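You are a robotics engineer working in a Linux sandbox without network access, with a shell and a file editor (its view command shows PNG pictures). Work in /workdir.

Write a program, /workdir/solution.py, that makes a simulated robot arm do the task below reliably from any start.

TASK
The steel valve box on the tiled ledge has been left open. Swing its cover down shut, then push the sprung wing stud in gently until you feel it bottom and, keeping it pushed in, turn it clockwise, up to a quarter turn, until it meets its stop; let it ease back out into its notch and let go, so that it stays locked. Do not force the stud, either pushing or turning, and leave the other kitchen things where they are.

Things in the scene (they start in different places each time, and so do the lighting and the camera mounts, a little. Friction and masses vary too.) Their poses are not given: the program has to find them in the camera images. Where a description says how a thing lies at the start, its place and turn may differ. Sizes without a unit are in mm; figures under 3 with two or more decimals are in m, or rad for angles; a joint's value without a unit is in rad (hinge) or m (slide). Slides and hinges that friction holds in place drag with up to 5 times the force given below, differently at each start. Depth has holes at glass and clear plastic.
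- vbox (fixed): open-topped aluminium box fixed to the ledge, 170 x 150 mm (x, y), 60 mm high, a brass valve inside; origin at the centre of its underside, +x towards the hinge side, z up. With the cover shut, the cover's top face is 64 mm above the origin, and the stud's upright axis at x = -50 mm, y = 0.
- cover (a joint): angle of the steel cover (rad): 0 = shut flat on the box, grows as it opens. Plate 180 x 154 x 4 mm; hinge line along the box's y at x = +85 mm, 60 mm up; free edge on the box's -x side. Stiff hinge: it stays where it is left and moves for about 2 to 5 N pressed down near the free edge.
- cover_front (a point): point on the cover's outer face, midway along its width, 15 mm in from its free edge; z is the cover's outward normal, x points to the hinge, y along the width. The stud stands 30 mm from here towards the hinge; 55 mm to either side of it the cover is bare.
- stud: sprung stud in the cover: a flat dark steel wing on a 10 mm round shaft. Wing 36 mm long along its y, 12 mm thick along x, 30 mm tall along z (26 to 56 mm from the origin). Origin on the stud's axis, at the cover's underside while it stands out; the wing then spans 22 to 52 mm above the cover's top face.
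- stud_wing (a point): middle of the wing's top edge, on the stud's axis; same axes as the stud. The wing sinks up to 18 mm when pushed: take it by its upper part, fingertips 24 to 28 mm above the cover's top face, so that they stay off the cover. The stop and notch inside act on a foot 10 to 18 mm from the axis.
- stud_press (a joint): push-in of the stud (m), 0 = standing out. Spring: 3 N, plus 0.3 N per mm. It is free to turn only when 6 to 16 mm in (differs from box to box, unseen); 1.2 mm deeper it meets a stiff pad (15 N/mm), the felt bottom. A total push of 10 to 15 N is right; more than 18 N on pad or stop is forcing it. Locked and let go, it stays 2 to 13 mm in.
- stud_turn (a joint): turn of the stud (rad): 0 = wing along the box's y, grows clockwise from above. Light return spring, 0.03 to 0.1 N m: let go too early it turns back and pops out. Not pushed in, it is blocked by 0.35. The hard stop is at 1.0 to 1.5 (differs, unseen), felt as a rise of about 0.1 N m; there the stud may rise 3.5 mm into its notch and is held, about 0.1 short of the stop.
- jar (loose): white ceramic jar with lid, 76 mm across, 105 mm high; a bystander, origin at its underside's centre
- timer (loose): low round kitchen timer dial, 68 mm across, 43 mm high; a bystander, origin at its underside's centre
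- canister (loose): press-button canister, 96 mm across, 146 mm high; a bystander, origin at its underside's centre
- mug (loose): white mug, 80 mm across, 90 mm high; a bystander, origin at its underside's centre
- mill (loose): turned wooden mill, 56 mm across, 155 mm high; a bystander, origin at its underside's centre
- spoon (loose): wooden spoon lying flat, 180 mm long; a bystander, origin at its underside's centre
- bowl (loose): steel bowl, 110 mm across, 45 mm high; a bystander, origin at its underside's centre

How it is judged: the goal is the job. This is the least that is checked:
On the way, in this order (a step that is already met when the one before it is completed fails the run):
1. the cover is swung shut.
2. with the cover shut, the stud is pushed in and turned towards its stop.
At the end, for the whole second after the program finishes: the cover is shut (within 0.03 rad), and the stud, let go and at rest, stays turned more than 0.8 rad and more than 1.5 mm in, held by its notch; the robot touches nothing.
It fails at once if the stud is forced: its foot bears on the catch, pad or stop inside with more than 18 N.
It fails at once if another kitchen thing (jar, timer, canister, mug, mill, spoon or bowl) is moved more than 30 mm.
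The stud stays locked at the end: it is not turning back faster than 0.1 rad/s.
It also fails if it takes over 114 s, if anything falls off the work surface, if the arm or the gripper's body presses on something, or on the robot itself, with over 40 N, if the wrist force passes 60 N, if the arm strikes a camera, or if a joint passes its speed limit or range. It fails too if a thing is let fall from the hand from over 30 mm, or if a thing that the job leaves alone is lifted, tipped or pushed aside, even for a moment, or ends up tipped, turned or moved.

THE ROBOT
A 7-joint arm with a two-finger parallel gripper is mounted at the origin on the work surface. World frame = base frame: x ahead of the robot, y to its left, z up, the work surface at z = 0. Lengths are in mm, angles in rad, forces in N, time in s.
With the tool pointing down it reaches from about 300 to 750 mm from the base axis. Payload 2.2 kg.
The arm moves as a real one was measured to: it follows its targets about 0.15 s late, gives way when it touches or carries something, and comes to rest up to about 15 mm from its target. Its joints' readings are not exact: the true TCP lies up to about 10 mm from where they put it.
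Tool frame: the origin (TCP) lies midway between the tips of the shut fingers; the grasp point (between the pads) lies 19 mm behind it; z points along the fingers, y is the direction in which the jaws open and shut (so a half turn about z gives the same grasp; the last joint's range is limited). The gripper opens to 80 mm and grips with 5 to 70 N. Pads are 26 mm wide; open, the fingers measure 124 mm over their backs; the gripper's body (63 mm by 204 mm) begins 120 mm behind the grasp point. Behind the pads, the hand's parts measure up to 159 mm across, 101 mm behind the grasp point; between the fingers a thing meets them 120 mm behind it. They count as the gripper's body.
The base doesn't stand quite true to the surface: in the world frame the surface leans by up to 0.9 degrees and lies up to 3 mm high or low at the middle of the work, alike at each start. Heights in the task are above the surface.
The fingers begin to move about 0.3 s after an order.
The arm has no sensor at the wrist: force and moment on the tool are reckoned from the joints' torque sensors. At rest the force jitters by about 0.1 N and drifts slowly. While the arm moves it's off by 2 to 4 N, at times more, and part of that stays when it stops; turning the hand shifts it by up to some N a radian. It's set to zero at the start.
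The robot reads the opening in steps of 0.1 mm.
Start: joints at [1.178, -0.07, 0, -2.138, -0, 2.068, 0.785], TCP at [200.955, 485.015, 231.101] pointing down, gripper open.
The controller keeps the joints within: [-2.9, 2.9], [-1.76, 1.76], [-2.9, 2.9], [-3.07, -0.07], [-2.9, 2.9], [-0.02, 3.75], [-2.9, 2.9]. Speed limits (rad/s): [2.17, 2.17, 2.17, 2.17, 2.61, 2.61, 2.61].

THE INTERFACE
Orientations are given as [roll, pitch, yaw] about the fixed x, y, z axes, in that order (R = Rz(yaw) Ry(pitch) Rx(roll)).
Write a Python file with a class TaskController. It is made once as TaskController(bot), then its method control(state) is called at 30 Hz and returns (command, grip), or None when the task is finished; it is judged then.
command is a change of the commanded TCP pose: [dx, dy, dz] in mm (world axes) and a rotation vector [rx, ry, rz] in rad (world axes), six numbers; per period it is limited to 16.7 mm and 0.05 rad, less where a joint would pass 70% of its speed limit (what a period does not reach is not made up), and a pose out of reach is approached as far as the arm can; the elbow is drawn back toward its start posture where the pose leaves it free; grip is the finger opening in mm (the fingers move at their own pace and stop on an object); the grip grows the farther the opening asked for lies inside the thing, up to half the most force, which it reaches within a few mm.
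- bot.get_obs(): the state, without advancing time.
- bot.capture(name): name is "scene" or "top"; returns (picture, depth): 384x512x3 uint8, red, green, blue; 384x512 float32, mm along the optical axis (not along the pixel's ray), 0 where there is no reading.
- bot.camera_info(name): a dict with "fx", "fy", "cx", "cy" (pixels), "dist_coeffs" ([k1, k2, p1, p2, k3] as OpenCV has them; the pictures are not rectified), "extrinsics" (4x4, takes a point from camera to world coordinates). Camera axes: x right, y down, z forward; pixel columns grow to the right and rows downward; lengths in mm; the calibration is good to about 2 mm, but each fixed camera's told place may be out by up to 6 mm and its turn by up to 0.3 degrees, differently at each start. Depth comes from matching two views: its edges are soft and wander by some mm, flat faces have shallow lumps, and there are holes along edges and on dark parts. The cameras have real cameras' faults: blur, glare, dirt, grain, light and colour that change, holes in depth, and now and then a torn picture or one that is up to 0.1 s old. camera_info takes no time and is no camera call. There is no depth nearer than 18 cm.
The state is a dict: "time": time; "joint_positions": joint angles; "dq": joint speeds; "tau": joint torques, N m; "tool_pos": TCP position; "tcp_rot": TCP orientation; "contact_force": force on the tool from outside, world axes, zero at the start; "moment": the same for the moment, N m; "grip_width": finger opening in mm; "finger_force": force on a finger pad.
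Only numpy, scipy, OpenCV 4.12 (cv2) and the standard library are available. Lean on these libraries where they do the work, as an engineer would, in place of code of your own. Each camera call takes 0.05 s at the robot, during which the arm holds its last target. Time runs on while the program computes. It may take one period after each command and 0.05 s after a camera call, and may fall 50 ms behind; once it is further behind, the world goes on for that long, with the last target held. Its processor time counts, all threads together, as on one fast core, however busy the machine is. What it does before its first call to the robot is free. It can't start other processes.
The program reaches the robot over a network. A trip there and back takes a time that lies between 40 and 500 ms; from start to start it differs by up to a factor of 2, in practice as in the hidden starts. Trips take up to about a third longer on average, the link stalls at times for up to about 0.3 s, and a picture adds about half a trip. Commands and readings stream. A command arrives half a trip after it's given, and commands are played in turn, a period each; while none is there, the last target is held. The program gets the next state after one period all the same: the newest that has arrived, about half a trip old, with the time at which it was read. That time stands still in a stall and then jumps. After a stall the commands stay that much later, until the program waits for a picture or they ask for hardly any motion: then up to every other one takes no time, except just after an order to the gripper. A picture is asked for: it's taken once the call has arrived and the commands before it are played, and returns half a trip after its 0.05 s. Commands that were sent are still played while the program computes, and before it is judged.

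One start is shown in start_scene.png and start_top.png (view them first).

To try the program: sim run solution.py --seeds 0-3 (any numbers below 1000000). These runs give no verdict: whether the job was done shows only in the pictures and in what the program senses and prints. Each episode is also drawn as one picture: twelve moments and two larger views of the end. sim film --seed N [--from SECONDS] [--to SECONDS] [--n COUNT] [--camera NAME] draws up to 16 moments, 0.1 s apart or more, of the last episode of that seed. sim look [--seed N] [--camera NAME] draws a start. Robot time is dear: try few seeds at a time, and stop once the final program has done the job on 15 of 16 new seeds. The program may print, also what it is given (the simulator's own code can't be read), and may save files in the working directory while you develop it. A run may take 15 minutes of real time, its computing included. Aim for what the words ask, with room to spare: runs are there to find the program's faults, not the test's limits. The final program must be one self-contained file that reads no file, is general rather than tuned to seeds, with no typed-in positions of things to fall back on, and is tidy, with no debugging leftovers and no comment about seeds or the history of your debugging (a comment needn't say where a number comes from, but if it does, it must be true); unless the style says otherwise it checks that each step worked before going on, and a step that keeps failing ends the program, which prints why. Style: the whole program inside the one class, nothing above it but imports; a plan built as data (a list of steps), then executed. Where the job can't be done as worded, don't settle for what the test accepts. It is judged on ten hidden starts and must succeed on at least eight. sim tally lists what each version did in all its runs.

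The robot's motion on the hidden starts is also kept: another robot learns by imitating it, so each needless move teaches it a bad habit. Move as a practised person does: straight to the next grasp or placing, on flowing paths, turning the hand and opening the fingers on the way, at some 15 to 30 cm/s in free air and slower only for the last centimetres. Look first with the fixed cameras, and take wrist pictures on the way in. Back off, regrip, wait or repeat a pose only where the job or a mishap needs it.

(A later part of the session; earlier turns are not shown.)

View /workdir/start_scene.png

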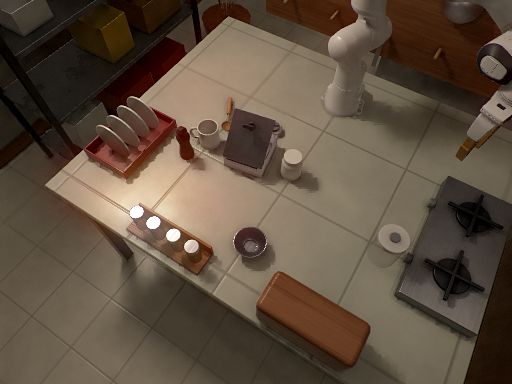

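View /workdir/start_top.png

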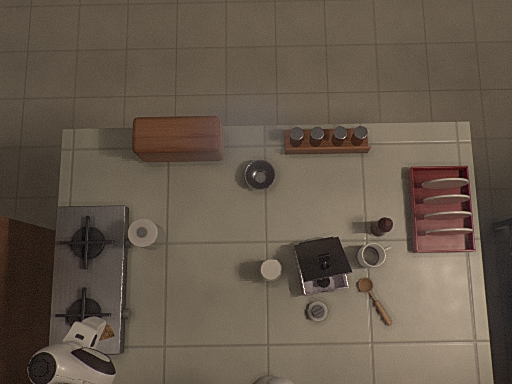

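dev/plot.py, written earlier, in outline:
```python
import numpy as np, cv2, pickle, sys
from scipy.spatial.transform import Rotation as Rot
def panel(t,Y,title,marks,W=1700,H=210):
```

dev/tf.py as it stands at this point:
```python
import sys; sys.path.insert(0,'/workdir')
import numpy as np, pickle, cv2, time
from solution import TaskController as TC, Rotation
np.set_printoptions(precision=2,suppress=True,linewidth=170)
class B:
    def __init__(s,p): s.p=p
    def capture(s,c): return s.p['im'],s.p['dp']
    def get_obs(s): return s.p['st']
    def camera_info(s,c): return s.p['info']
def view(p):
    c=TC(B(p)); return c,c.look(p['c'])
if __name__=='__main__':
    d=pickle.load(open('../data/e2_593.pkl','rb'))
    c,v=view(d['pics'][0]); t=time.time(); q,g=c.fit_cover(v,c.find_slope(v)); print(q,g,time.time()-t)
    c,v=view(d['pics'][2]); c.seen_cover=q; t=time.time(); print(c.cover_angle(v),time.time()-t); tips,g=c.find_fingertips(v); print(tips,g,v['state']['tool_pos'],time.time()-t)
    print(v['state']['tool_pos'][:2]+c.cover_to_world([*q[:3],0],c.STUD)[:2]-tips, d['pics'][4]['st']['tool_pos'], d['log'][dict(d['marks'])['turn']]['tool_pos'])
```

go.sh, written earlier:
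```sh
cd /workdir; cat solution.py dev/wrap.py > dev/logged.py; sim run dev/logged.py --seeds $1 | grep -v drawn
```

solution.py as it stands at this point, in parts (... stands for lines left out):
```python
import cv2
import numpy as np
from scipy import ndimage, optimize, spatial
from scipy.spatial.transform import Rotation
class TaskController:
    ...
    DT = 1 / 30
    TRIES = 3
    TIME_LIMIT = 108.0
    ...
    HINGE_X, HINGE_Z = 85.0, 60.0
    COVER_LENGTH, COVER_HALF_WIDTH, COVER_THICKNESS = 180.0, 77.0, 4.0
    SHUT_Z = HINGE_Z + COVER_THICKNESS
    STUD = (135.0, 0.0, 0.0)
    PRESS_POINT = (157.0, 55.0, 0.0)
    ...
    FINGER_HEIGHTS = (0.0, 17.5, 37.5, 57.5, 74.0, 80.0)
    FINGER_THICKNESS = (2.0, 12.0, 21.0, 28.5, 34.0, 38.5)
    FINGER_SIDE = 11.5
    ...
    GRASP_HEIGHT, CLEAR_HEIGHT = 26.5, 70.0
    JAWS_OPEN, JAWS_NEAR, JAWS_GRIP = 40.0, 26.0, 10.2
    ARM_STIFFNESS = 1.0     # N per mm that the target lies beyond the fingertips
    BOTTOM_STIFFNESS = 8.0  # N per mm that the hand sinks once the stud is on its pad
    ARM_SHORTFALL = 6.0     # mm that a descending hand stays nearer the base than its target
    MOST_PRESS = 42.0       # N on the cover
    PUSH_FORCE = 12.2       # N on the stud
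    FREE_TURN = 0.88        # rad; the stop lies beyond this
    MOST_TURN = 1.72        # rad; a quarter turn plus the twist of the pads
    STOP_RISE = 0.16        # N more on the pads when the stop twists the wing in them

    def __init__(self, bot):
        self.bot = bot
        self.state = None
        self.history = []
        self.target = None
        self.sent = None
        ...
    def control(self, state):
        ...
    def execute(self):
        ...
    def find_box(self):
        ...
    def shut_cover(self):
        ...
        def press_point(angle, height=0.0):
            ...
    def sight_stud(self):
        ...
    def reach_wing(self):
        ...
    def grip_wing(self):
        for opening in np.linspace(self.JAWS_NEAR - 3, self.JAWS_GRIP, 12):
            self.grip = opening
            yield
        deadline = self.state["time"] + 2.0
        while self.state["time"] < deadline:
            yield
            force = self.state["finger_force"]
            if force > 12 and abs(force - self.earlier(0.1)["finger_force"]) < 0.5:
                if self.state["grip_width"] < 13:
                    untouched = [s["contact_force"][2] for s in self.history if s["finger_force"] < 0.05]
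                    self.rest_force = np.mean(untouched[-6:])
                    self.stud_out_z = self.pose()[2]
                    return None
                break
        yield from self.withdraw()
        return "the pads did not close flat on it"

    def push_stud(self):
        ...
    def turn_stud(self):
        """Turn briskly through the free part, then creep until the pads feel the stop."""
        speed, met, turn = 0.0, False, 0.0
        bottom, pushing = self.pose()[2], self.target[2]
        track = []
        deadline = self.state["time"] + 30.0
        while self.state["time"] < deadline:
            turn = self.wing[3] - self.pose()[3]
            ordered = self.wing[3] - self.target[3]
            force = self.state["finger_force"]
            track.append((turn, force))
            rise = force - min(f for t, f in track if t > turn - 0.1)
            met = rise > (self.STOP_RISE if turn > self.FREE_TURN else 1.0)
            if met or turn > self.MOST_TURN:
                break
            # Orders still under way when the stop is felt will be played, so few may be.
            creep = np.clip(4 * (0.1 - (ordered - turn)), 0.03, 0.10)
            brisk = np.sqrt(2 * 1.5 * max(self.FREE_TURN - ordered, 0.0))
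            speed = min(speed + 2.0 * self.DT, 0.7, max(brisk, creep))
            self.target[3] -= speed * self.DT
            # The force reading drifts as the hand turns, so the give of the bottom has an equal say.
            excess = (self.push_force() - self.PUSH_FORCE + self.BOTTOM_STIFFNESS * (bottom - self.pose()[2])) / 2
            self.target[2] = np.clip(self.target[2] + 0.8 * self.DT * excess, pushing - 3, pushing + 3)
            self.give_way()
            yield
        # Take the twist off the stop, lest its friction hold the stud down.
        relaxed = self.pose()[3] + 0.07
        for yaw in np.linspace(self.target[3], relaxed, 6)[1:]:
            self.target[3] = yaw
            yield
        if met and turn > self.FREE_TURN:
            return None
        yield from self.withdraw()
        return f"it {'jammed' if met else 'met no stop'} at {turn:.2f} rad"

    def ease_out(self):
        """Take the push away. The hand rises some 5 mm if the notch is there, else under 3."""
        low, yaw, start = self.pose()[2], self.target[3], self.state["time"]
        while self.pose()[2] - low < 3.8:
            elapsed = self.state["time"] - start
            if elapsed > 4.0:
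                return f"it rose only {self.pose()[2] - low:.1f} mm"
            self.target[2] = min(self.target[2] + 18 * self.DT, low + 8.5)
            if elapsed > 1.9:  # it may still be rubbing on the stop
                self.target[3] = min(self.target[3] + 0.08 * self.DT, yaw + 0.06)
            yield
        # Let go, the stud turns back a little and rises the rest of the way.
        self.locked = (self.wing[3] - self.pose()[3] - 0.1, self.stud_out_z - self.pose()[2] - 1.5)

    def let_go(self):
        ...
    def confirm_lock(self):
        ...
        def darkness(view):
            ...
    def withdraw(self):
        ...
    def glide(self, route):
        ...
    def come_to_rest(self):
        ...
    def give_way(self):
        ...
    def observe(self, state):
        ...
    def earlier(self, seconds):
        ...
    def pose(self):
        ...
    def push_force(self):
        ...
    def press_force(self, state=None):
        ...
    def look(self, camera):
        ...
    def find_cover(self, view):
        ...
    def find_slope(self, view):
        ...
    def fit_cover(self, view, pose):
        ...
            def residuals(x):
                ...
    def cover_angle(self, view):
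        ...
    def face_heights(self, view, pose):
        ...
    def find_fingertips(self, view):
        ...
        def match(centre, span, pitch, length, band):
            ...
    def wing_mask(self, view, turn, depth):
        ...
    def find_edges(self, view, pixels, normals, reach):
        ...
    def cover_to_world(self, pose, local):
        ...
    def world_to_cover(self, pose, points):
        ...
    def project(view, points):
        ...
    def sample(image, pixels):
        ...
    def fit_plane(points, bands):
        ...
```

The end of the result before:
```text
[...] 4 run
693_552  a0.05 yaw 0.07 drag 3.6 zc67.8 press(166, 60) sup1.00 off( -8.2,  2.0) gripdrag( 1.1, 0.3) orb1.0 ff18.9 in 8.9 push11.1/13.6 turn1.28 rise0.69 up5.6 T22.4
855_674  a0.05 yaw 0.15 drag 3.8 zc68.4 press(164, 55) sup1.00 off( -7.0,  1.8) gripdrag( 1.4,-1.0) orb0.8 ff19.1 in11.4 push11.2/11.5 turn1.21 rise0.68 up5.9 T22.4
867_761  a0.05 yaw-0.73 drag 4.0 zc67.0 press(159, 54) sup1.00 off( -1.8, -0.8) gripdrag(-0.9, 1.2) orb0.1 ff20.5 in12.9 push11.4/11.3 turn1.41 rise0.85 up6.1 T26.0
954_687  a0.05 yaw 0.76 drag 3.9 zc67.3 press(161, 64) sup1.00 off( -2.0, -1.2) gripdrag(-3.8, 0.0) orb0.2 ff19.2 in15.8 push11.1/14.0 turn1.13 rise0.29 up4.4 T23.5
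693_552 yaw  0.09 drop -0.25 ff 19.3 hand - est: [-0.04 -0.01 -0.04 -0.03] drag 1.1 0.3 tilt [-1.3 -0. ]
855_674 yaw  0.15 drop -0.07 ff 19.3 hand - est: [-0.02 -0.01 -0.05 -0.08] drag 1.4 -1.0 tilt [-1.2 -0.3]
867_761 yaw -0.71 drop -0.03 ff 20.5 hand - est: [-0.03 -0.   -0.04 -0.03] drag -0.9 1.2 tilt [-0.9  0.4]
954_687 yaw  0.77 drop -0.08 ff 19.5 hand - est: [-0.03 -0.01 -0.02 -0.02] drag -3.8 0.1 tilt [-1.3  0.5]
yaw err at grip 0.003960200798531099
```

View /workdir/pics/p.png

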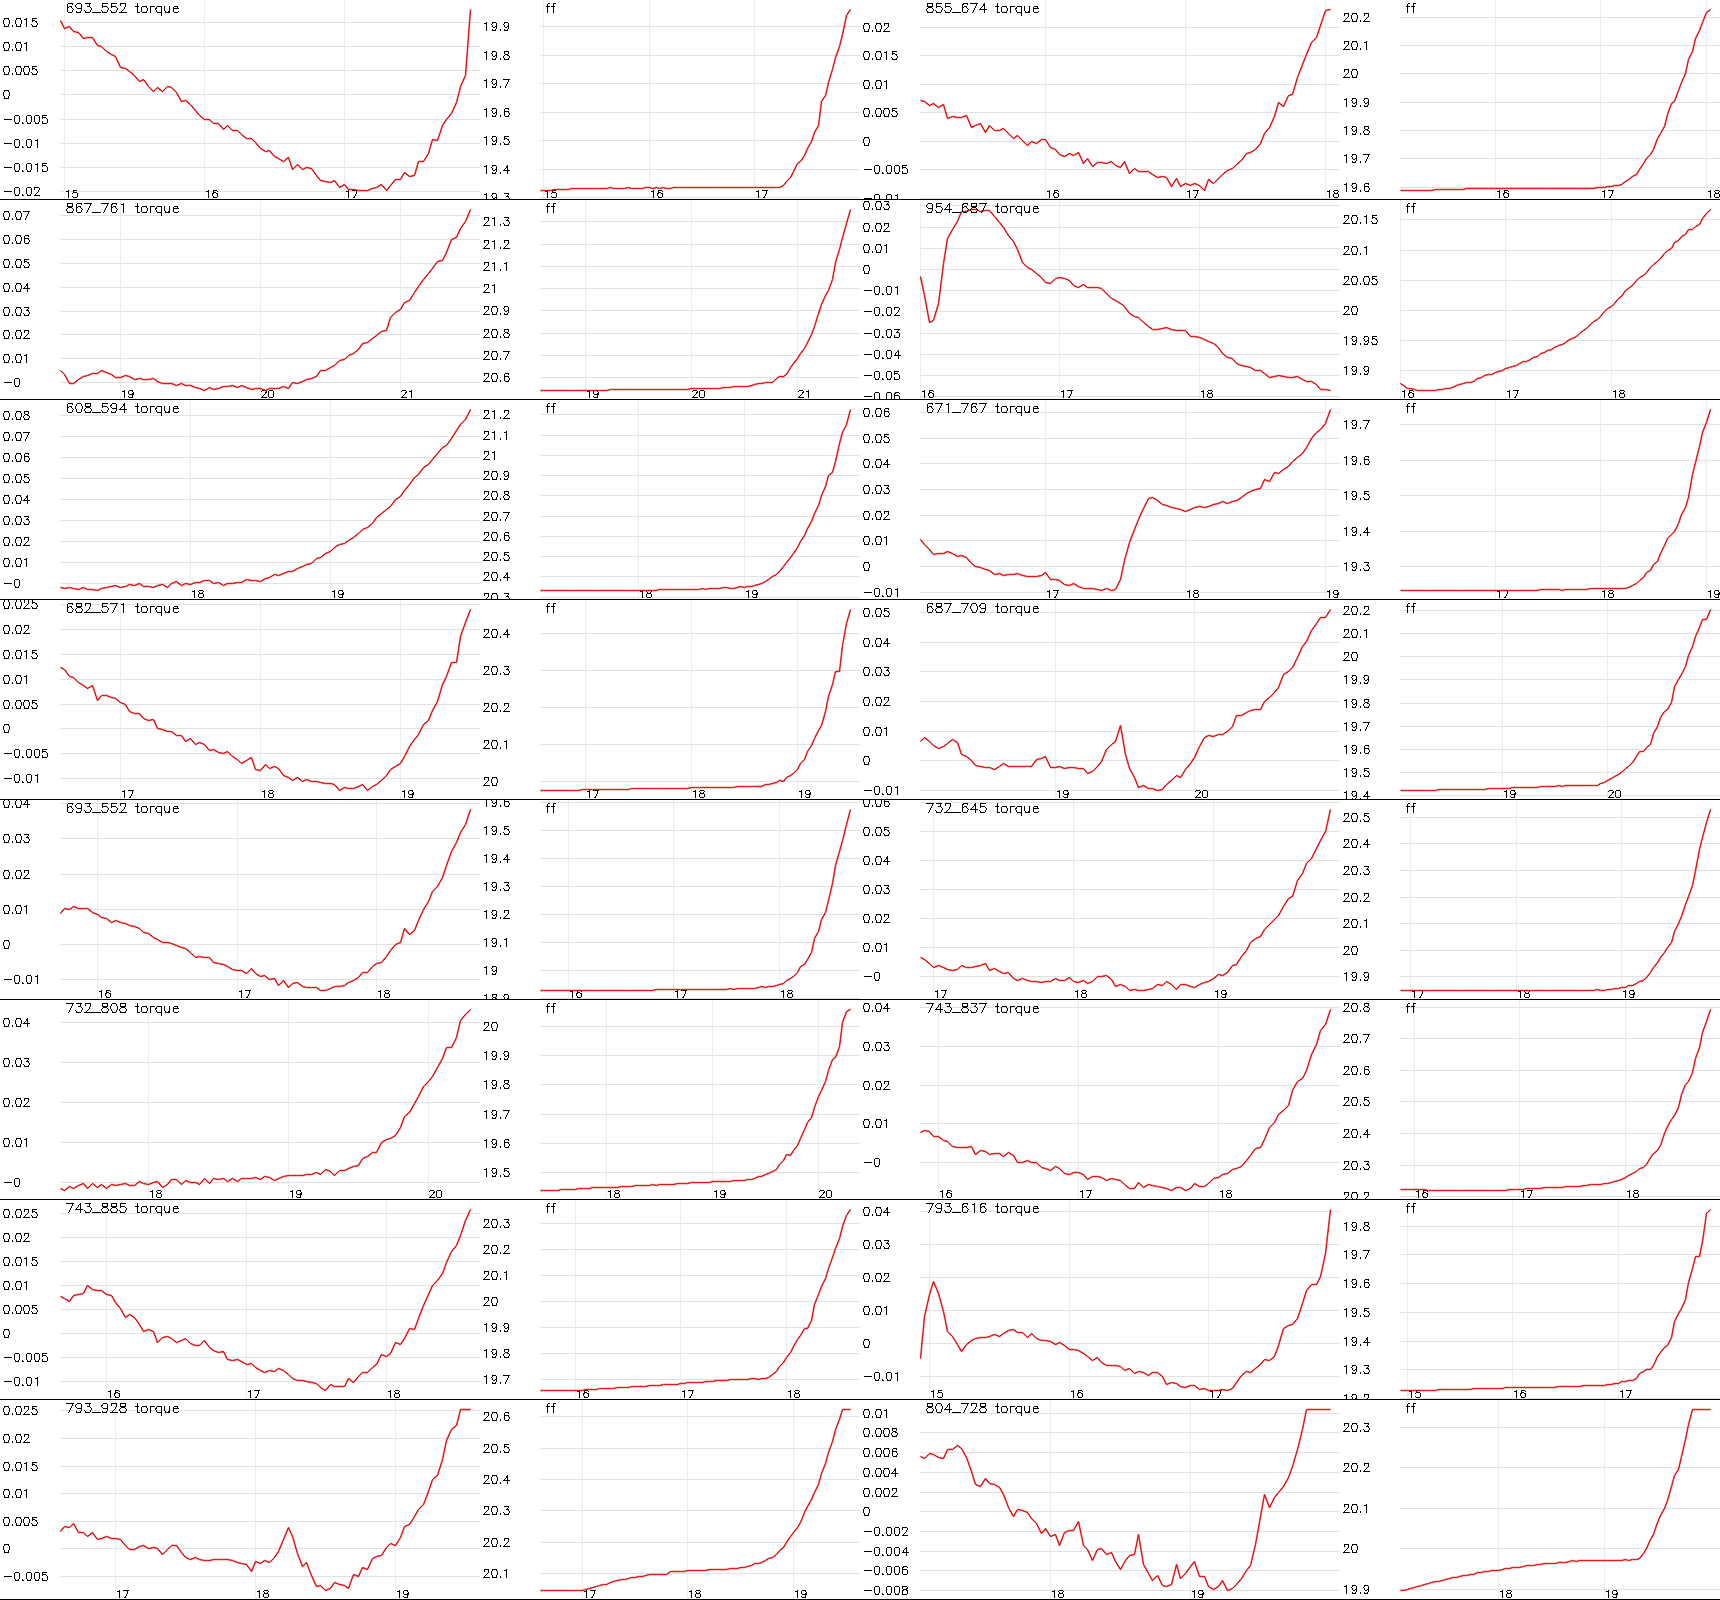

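```bash
cd /workdir/dev; python3 - <<'E'
from plot import *
from tf import view
from scipy import ndimage as N
T=[]
for fn in('../data/r_954_687.pkl','../data/old/r_954_687.pkl'):
    d,A=load(fn); M=dict(d['marks']); P=A['tool_pos']; print((P[M['ease']:M['let']+30:3,2]-P[M['ease'],2]).round(1)); print((A['contact_force'][M['ease']:M['let']+30:3,2]).round(1), [(p['c'],p['i']) for p in d['pics']])
    p=d['pics'][-1]; c,v=view(p); u=c.project(v,c.cover_to_world([*d['seen'][:3],0],c.STUD)).astype(int)-22
    T+=[cv2.resize(q['im'][u[1]:u[1]+44,u[0]:u[0]+44,::-1],None,fx=8,fy=8,interpolation=cv2.INTER_CUBIC) for q in(d['pics'][2],p)]
cv2.imwrite('../pics/a.png',np.hstack(T))
E
cat > det.py <<'E'
from plot import *
import glob
np.set_printoptions(precision=3,suppress=True,linewidth=220)
R=[]
for fn in sorted(glob.glob('../data/r_*')+glob.glob('../data/old/r_*')):
    d,A=load(fn); M=dict(d['marks'][::-1]); ie=M['ease']; ff=A['finger_force']; j=max(range(ie-10,ie+25),key=lambda i:ff[i])
    k=np.arange(M['turn'],j+1); tr=np.maximum.accumulate(d['wing'][3]-A['tcp_rot'][k,2]); R.append((fn,tr,ff[k]))
def score(tr,f,w,b):
    at=lambda x:np.interp(x,tr,f)
    if b is None: return np.array([f[i]-f[:i+1][tr[:i+1]>tr[i]-w].min() for i in range(len(f))])
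    return f-at(tr-w)-(np.maximum(at(tr-w)-at(tr-w-b),0)*w/b if b else 0)
for w,b,th in((.1,None,.16),(.03,0,.11),(.03,0,.13),(.04,0,.14),(.05,.08,.11),(.05,.08,.13),(.06,.1,.13)):
    fp=[];de=[]
    for fn,tr,f in R:
        s=score(tr,f,w,b); false=fn=='../data/r_954_687.pkl'
        fp.append(s[(tr>.88)&(tr<tr[-1]-(0 if false else .1))].max())
        if not false: m=(tr>tr[-1]-.1)&(s>th); de.append(tr[-1]-tr[m][0] if m.any() else -1)
    print(w,b,th,'false max',np.sort(fp)[-4:],'ratio %.2f'%(max(fp)/th),'detected before peak: mean %.3f min %.3f'%(np.mean(de),min(de)))
E
python3 det.py
```

View /workdir/pics/a.png

```text
[ 0.   0.  -0.  -0.  -0.1  0.   0.2  0.4  0.6  0.8  0.9  1.3  2.   3.2  3.7  3.9  4.3  4.4  4.4  4.3  4.3  4.3  4.4  4.3  4.4]
[14.3 14.6 14.6 14.9 14.9 14.4 12.4 11.1 10.1  8.7  7.8  7.3  6.7  5.3  3.6  3.   2.1  1.8  1.8  1.9  1.8  1.8  1.7  0.6  0.2] [('scene', 0), ('top', 0), ('scene', 147), ('scene', 673), ('scene', 674)]
[0.  0.  0.  0.  0.  0.2 0.3 0.6 0.8 0.9 1.1 1.7 3.1 4.3 5.6 6.2 6.2 6.2 6.2 6.2 6.2 6.  6. ]
[15.  15.  15.4 15.4 14.4 13.3 12.4 10.7  9.   7.6  6.9  6.5  5.9  5.1  4.   2.4  2.7  2.7  2.6  2.7  2.3 -0.4 -0.6] [('scene', 0), ('top', 0), ('scene', 147), ('scene', 703), ('scene', 704)]
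0.1 None 0.16 false max [0.063 0.077 0.125 0.171] ratio 1.07 detected before peak: mean 0.038 min 0.032
0.03 0 0.11 false max [0.029 0.03  0.04  0.054] ratio 0.49 detected before peak: mean 0.042 min 0.028
0.03 0 0.13 false max [0.029 0.03  0.04  0.054] ratio 0.41 detected before peak: mean 0.038 min 0.028
0.04 0 0.14 false max [0.033 0.038 0.053 0.072] ratio 0.51 detected before peak: mean 0.039 min 0.028
0.05 0.08 0.11 false max [0.035 0.039 0.041 0.043] ratio 0.39 detected before peak: mean 0.042 min 0.023
0.05 0.08 0.13 false max [0.035 0.039 0.041 0.043] ratio 0.33 detected before peak: mean 0.039 min 0.023
0.06 0.1 0.13 false max [0.044 0.046 0.048 0.053] ratio 0.41 detected before peak: mean 0.040 min 0.023
```

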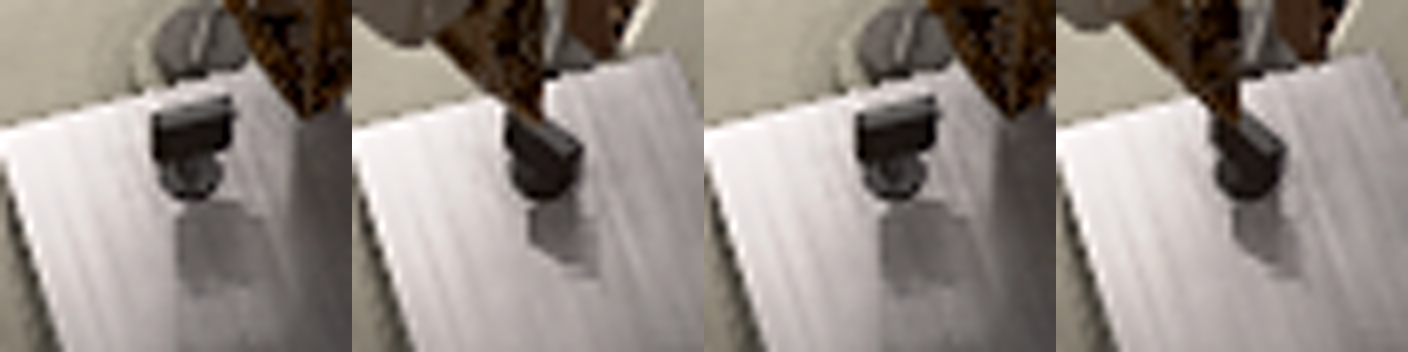

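```bash
cd /workdir; python3 - <<'E'
s=open('solution.py').read()
def rep(a,b):
    global s
    assert s.count(a)==1,a
    s=s.replace(a,b)
rep('''    STOP_RISE = 0.16        # N more on the pads when the stop twists the wing in them
''','''    STOP_RISE = 0.11        # N more on the pads within 0.03 rad: the stop twists the wing in them
''')
rep('''        track = []
''','''        turns, forces = [], []
''')
rep('''            force = self.state["finger_force"]
            track.append((turn, force))
            rise = force - min(f for t, f in track if t > turn - 0.1)
            met = rise > (self.STOP_RISE if turn > self.FREE_TURN else 1.0)
''','''            if not turns or turn > turns[-1]:
                turns.append(turn)
                forces.append(self.state["finger_force"])
            steep, overall = self.state["finger_force"] - np.interp([turn - 0.03, turn - 0.1], turns, forces)
            met = (steep > self.STOP_RISE or overall > 0.35) if turn > self.FREE_TURN else overall > 1.0
''')
rep('while self.pose()[2] - low < 3.8:','while self.pose()[2] - low < 4.2:')
rep("The hand rises some 5 mm if the notch is there, else under 3.","The hand rises some 6 mm if the notch is there, else about 3.")
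open('solution.py','w').write(s)
E
cd dev; mkdir -p ../data/old2; mv ../data/r_* ../data/old2/; sh go.sh 129,24 ; python3 rep.py ../data/r_*; cd ..;  sim run solution.py --seeds 2000-2007 | grep -v "printed:"
```

```text
seed 129: ran (26.09 s, 0.11 s of it while the program computed)
  peaks (forces smoothed over 0.04 s; joint_speed as a share of its limit): {'wrist_N': 21.31, 'joint_speed': 0.53}
  printed:
    The cover is shut and the stud is locked.
    LOG 954_687 cover [6.3377e+02 5.2930e+01 7.6000e-01 5.0000e-02] [('find', 0.0), ('shut', 0.0), ('sight', 4.9), ('reach', 4.9), ('grip', 9.0), ('push', 10.2), ('turn', 13.6), ('ease', 19.6), ('let', 20.9), ('confirm', 22.9)]
seed 24: ran (26.72 s, 0.1 s of it while the program computed)
  peaks (forces smoothed over 0.04 s; joint_speed as a share of its limit): {'wrist_N': 23.47, 'joint_speed': 0.59}
  printed:
    The cover is shut and the stud is locked.
    LOG 804_728 cover [ 6.0116e+02 -1.0411e+02 -3.5000e-01  5.0000e-02] [('find', 0.0), ('shut', 0.0), ('sight', 5.3), ('reach', 5.3), ('grip', 7.4), ('push', 8.6), ('turn', 11.2), ('ease', 19.6), ('let', 21.2), ('confirm', 23.2)]
2 run
804_728  a0.05 yaw-0.35 drag 3.8 zc67.1 press(166, 57) sup1.00 off( -8.2,  3.5) gripdrag( 0.2, 2.5) orb3.6 ff19.7 in13.7 push11.4/11.2 turn1.48 rise0.62 up6.0 T24.5
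954_687  a0.05 yaw 0.76 drag 3.9 zc67.1 press(161, 64) sup1.00 off( -2.0, -1.5) gripdrag(-4.0,-0.4) orb0.3 ff19.6 in15.4 push11.3/14.5 turn1.24 rise0.93 up6.3 T24.0
seed 2000: ran (23.99 s, 0.11 s of it while the program computed)
  peaks (forces smoothed over 0.04 s; joint_speed as a share of its limit): {'wrist_N': 19.9, 'joint_speed': 0.61}
    The cover is shut and the stud is locked.
seed 2001: ran (22.36 s, 0.06 s of it while the program computed)
  peaks (forces smoothed over 0.04 s; joint_speed as a share of its limit): {'wrist_N': 22.42, 'joint_speed': 0.55}
    The cover is shut and the stud is locked.
seed 2002: ran (25.3 s, 0.17 s of it while the program computed)
  peaks (forces smoothed over 0.04 s; joint_speed as a share of its limit): {'wrist_N': 19.18, 'joint_speed': 0.58}
    The cover is shut and the stud is locked.
seed 2003: ran (24.14 s, 0.12 s of it while the program computed)
  peaks (forces smoothed over 0.04 s; joint_speed as a share of its limit): {'wrist_N': 24.8, 'joint_speed': 0.57}
    The cover is shut and the stud is locked.
seed 2004: ran (23.48 s, 0.12 s of it while the program computed)
  peaks (forces smoothed over 0.04 s; joint_speed as a share of its limit): {'wrist_N': 25.21, 'joint_speed': 0.56}
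    The cover is shut and the stud is locked.
seed 2005: ran (25.07 s, 0.11 s of it while the program computed)
  peaks (forces smoothed over 0.04 s; joint_speed as a share of its limit): {'wrist_N': 24.29, 'joint_speed': 0.59}
    The cover is shut and the stud is locked.
seed 2006: ran (26.13 s, 0.06 s of it while the program computed)
  peaks (forces smoothed over 0.04 s; joint_speed as a share of its limit): {'wrist_N': 23.73, 'joint_speed': 0.56}
    The cover is shut and the stud is locked.
seed 2007: ran (23.43 s, 0.06 s of it while the program computed)
  peaks (forces smoothed over 0.04 s; joint_speed as a share of its limit): {'wrist_N': 23.88, 'joint_speed': 0.56}
    The cover is shut and the stud is locked.
seed 2000 drawn, picture: /workdir/pics/film_84_2000.png
seed 2001 drawn, picture: /workdir/pics/film_84_2001.png
seed 2002 drawn, picture: /workdir/pics/film_84_2002.png
seed 2003 drawn, picture: /workdir/pics/film_84_2003.png
seed 2004 drawn, picture: /workdir/pics/film_84_2004.png
seed 2005 drawn, picture: /workdir/pics/film_84_2005.png
seed 2006 drawn, picture: /workdir/pics/film_84_2006.png
seed 2007 drawn, picture: /workdir/pics/film_84_2007.png
8 run
```

```bash
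cd /workdir; sim run solution.py --seeds 2008-2015 | grep -v "printed:\|drawn"; python3 - <<'E'
import cv2,glob,numpy as np
T=[]
for s in range(2000,2016):
    im=cv2.imread(glob.glob(f'pics/film_*_{s}.png')[0]); e=im[675:,600:][110:310,190:430]; e=cv2.resize(np.clip(255*(e/255.)**.8,0,255).astype(np.uint8),None,fx=2.1,fy=2.1,interpolation=cv2.INTER_CUBIC); cv2.putText(e,str(s),(5,20),0,.7,(0,0,255),2); T.append(e)
cv2.imwrite('pics/a.png',np.vstack([np.hstack(T[i:i+4]) for i in range(0,16,4)]))
E
sim film --seed 2010 --from 1 --to 11 --n 16
```

View /workdir/pics/a.png

```text
seed 2008: ran (27.51 s, 0.13 s of it while the program computed)
  peaks (forces smoothed over 0.04 s; joint_speed as a share of its limit): {'wrist_N': 21.46, 'joint_speed': 0.58}
    The cover is shut and the stud is locked.
seed 2009: ran (28.65 s, 0.14 s of it while the program computed)
  peaks (forces smoothed over 0.04 s; joint_speed as a share of its limit): {'wrist_N': 22.82, 'joint_speed': 0.59}
    The cover is shut and the stud is locked.
seed 2010: ran (23.07 s, 0.19 s of it while the program computed)
  peaks (forces smoothed over 0.04 s; joint_speed as a share of its limit): {'wrist_N': 22.47, 'joint_speed': 0.59}
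    The cover is shut and the stud is locked.
seed 2011: ran (22.65 s, 0.12 s of it while the program computed)
  peaks (forces smoothed over 0.04 s; joint_speed as a share of its limit): {'wrist_N': 23.38, 'joint_speed': 0.6}
    The cover is shut and the stud is locked.
seed 2012: ran (23.84 s, 0.12 s of it while the program computed)
  peaks (forces smoothed over 0.04 s; joint_speed as a share of its limit): {'wrist_N': 27.21, 'joint_speed': 0.58}
    The cover is shut and the stud is locked.
seed 2013: ran (26.33 s, 0.12 s of it while the program computed)
  peaks (forces smoothed over 0.04 s; joint_speed as a share of its limit): {'wrist_N': 27.3, 'joint_speed': 0.54}
    The cover is shut and the stud is locked.
seed 2014: ran (25.71 s, 0.11 s of it while the program computed)
  peaks (forces smoothed over 0.04 s; joint_speed as a share of its limit): {'wrist_N': 22.39, 'joint_speed': 0.57}
    The cover is shut and the stud is locked.
seed 2015: ran (24.72 s, 0.17 s of it while the program computed)
  peaks (forces smoothed over 0.04 s; joint_speed as a share of its limit): {'wrist_N': 21.75, 'joint_speed': 0.54}
    The cover is shut and the stud is locked.
8 run
picture: /workdir/pics/part_1_2010.png
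```

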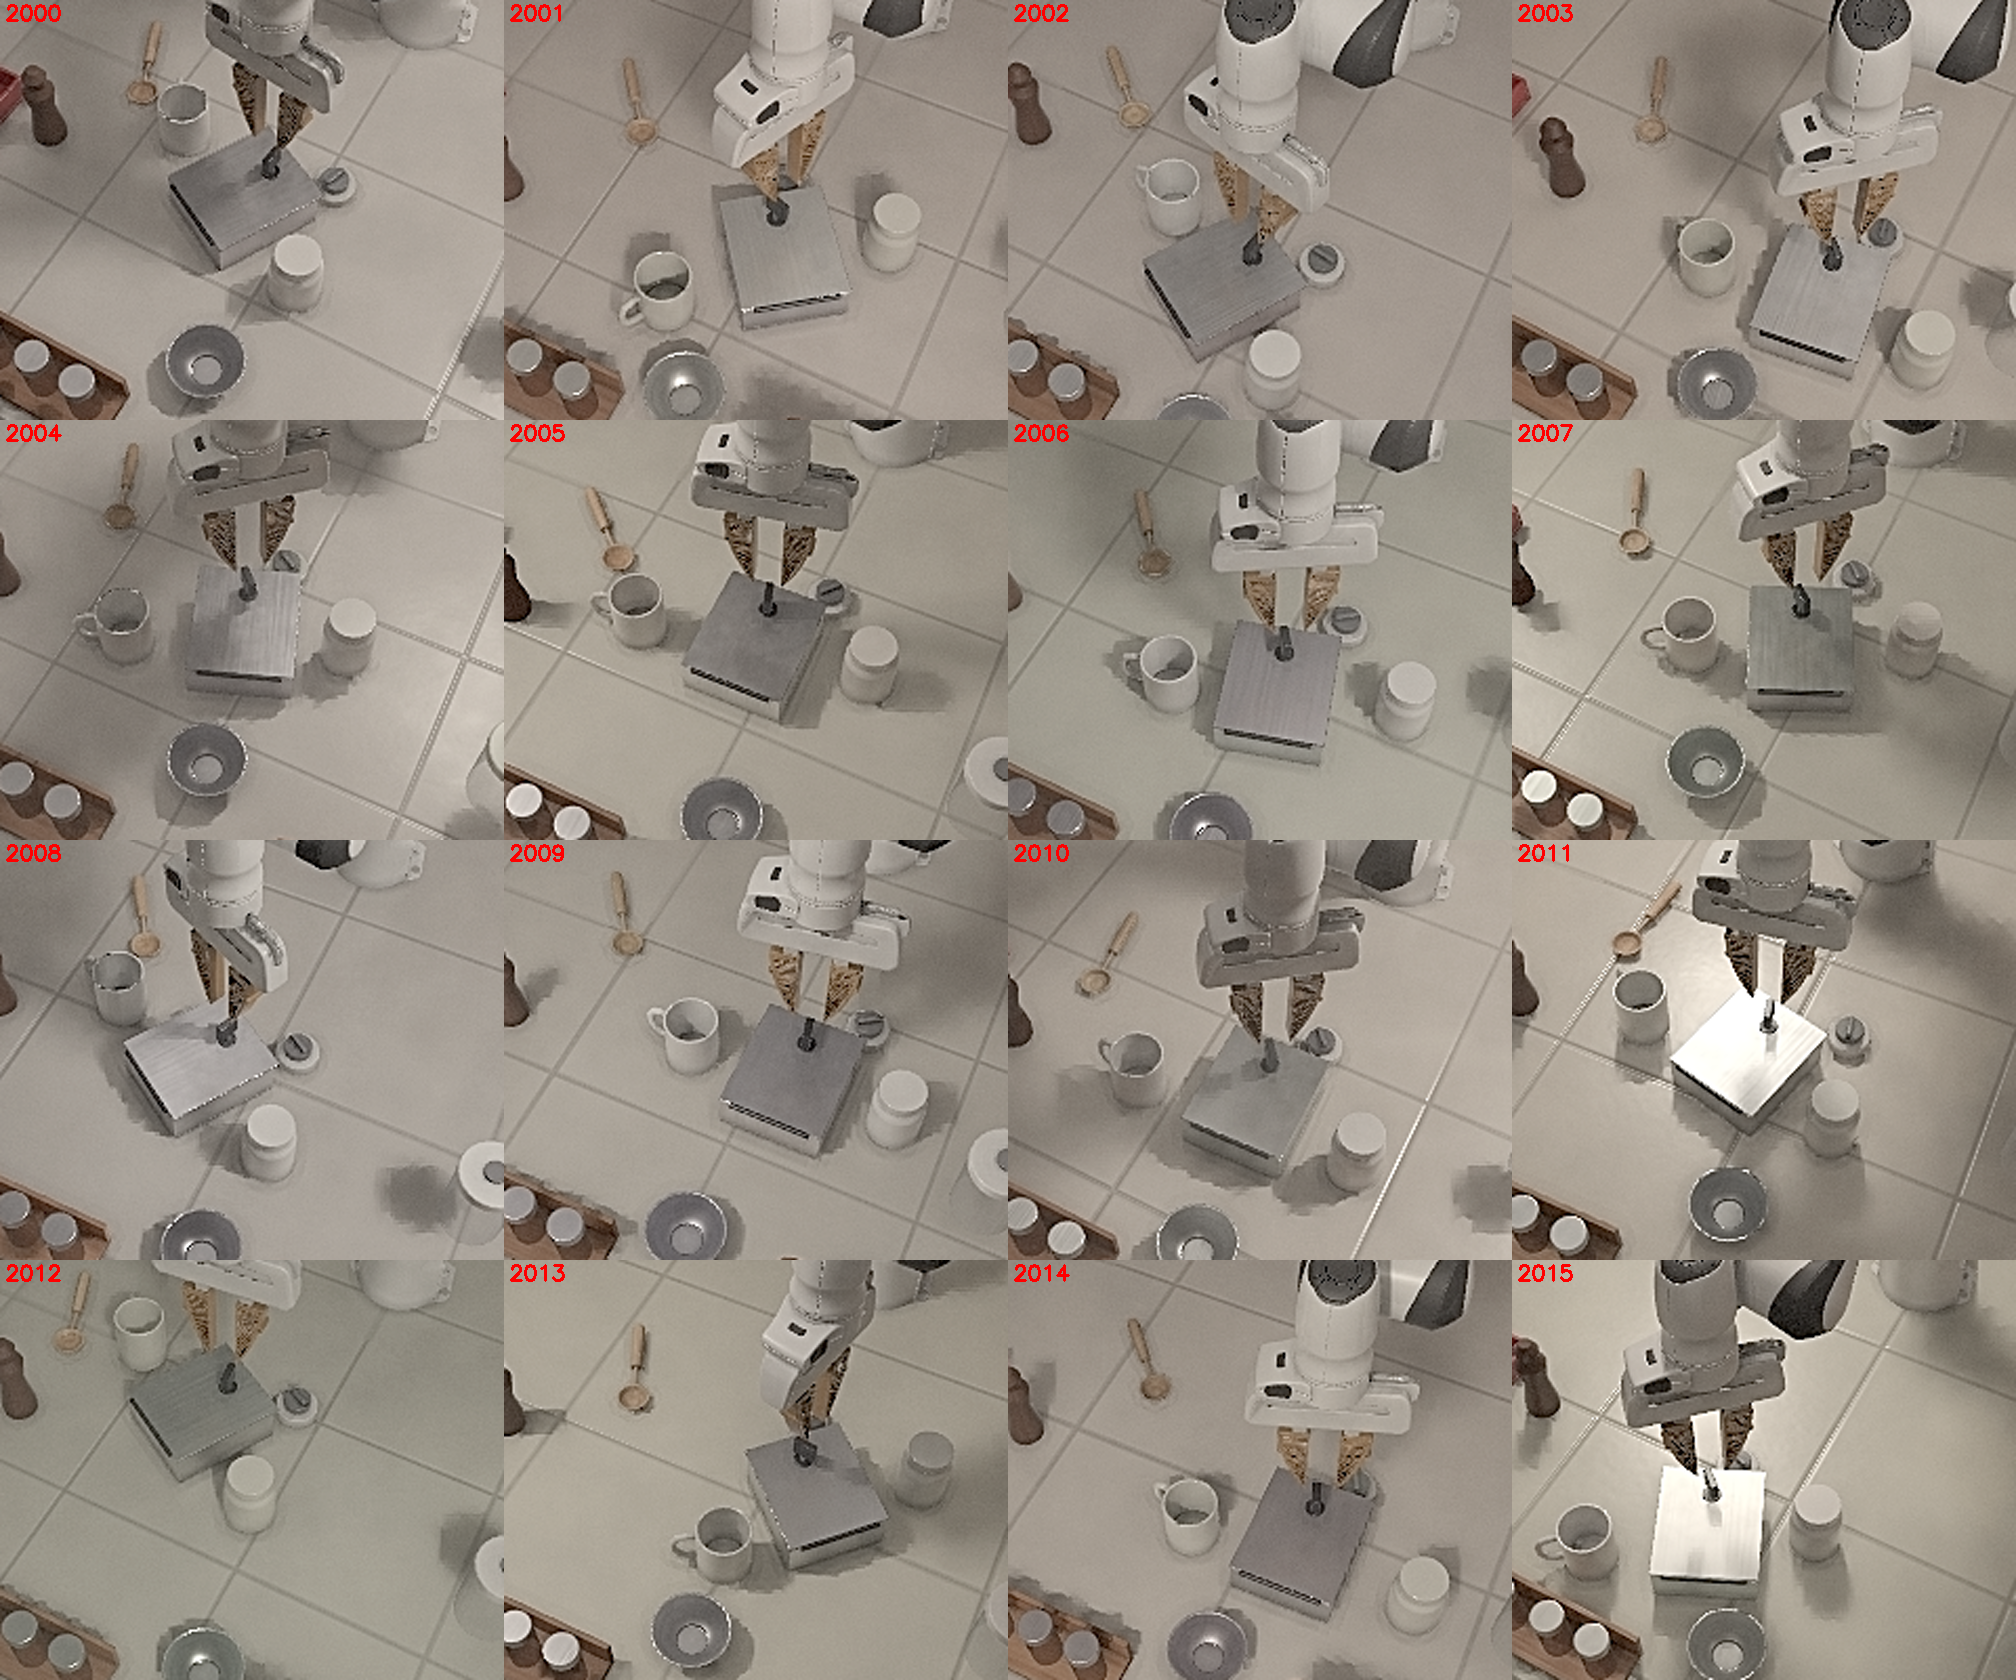

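View /workdir/pics/part_1_2010.png

```bash
cd /workdir; sim tally | tail -8; grep -n "#" solution.py; grep -n "open(\|pickle\|seed" solution.py; awk 'length>120' solution.py; wc -l solution.py
```

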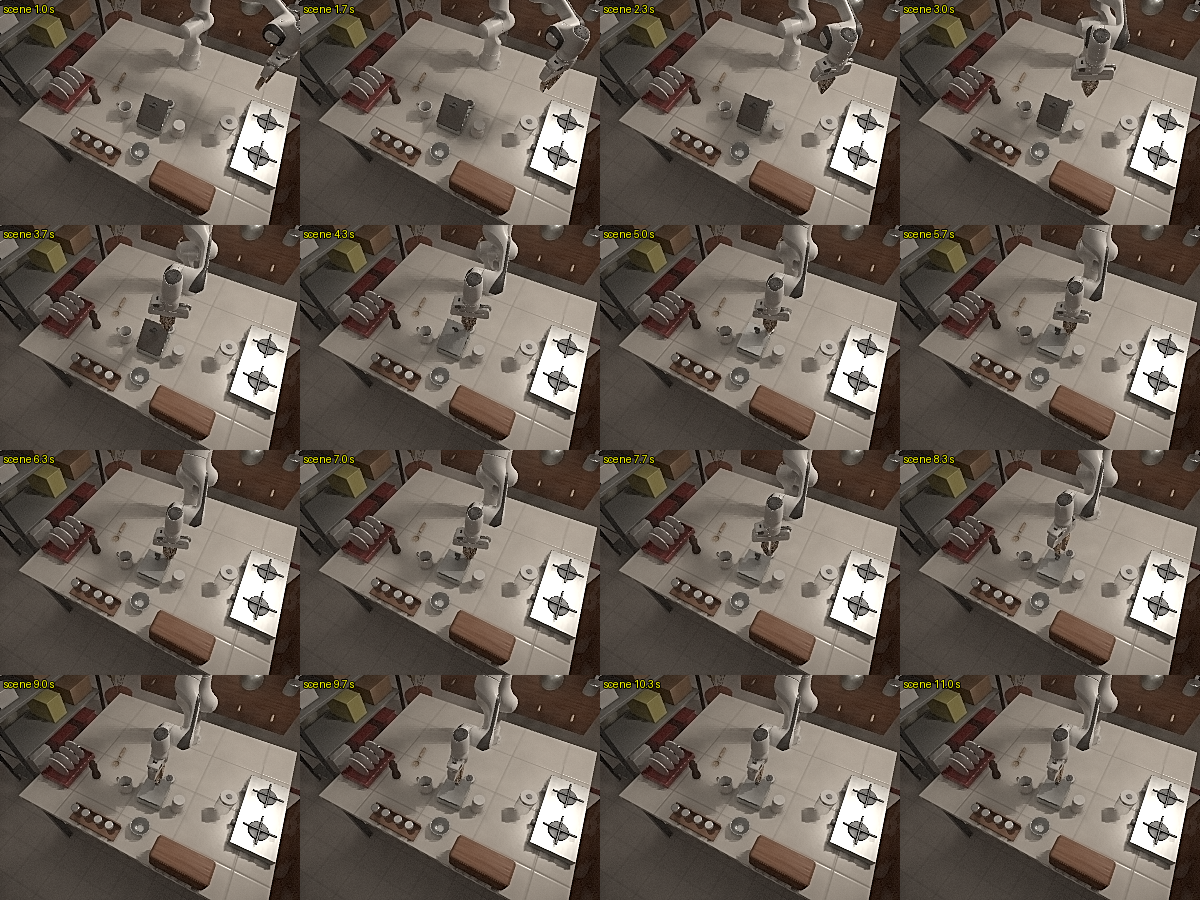

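```text
version 9, dev/logged.py: 6 runs, on seeds 20-25; peak wrist force 26 N, highest fall 0 mm, largest shift of a thing to be left alone 0 mm
version 10, solution.py: 8 runs, on seeds 1000-1007; peak wrist force 30 N, highest fall 0 mm, largest shift of a thing to be left alone 0 mm
version 11, dev/logged.py: 1 runs, on seeds 1004; peak wrist force 22 N, highest fall 0 mm, largest shift of a thing to be left alone 0 mm
version 12, dev/cap.py: 30 runs, on seeds 100-129; peak wrist force 0 N, highest fall 0 mm, largest shift of a thing to be left alone 0 mm
version 13, dev/logged.py: 4 runs, on seeds 112,128-129,1004; peak wrist force 25 N, highest fall 0 mm, largest shift of a thing to be left alone 0 mm
version 14, dev/logged.py: 4 runs, on seeds 1,3,112,129; peak wrist force 23 N, highest fall 0 mm, largest shift of a thing to be left alone 0 mm
version 15, dev/logged.py: 2 runs, on seeds 24,129; peak wrist force 24 N, highest fall 0 mm, largest shift of a thing to be left alone 0 mm
version 16, solution.py as it stands: 16 runs, on seeds 2000-2015; peak wrist force 27 N, highest fall 0 mm, largest shift of a thing to be left alone 0 mm
20:    # The box (mm).
27:    # A finger seen side-on (mm): its thickness at heights above its tip, and how far
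28:    # that outline lies from the hand's axis towards the camera.
33:    # Fingertip heights above the shut cover, and jaw openings (mm).
37:    ARM_STIFFNESS = 1.0     # N per mm that the target lies beyond the fingertips
38:    BOTTOM_STIFFNESS = 8.0  # N per mm that the hand sinks once the stud is on its pad
39:    ARM_SHORTFALL = 6.0     # mm that a descending hand stays nearer the base than its target
40:    MOST_PRESS = 42.0       # N on the cover
41:    PUSH_FORCE = 12.2       # N on the stud
42:    FREE_TURN = 0.88        # rad; the stop lies beyond this
43:    MOST_TURN = 1.72        # rad; a quarter turn plus the twist of the pads
44:    STOP_RISE = 0.11        # N more on the pads within 0.03 rad: the stop twists the wing in them
53:        self.cover = None       # mean of both cameras
54:        self.seen_cover = None  # as the scene camera alone has it
55:        self.wing = None        # hand pose, by the arm's readings, that grasps the wing
56:        self.stud_out_z = None  # the hand's height on gripping the wing
57:        self.rest_force = 0.0   # upward force reading with nothing touched
58:        self.locked = None      # the stud's turn and depth in its notch
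59:        self.cover_z = None     # the shut cover's height, by the arm's readings
60:        self.view = None        # scene picture of the fingertips on the shut cover
61:        # (name, action, step to go on from when it fails)
76:    # ---------------------------------------------------------------- execution
114:    # -------------------------------------------------------------------- steps
123:        # The top camera's mounting error is its own, so a mean is truer; it sees the yaw better.
172:        # Err a little clockwise: that way the wing yields to the jaws, the other way it cannot.
190:        # Trim out what joint friction has left.
258:            # Orders still under way when the stop is felt will be played, so few may be.
263:            # The force reading drifts as the hand turns, so the give of the bottom has an equal say.
268:        # Take the twist off the stop, lest its friction hold the stud down.
286:            if elapsed > 1.9:  # it may still be rubbing on the stop
289:        # Let go, the stud turns back a little and rises the rest of the way.
328:    # ------------------------------------------------------------------- motion
357:    # ----------------------------------------------------------------- readings
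380:    # ------------------------------------------------------------------- vision
458:        fit = np.r_[pose, 0.0]  # the last entry is the depth's offset from the face
492:        # The fingers are redder than grey things in this light or, lit from behind, darker.
536:    # ----------------------------------------------------------------- geometry
568 solution.py
```

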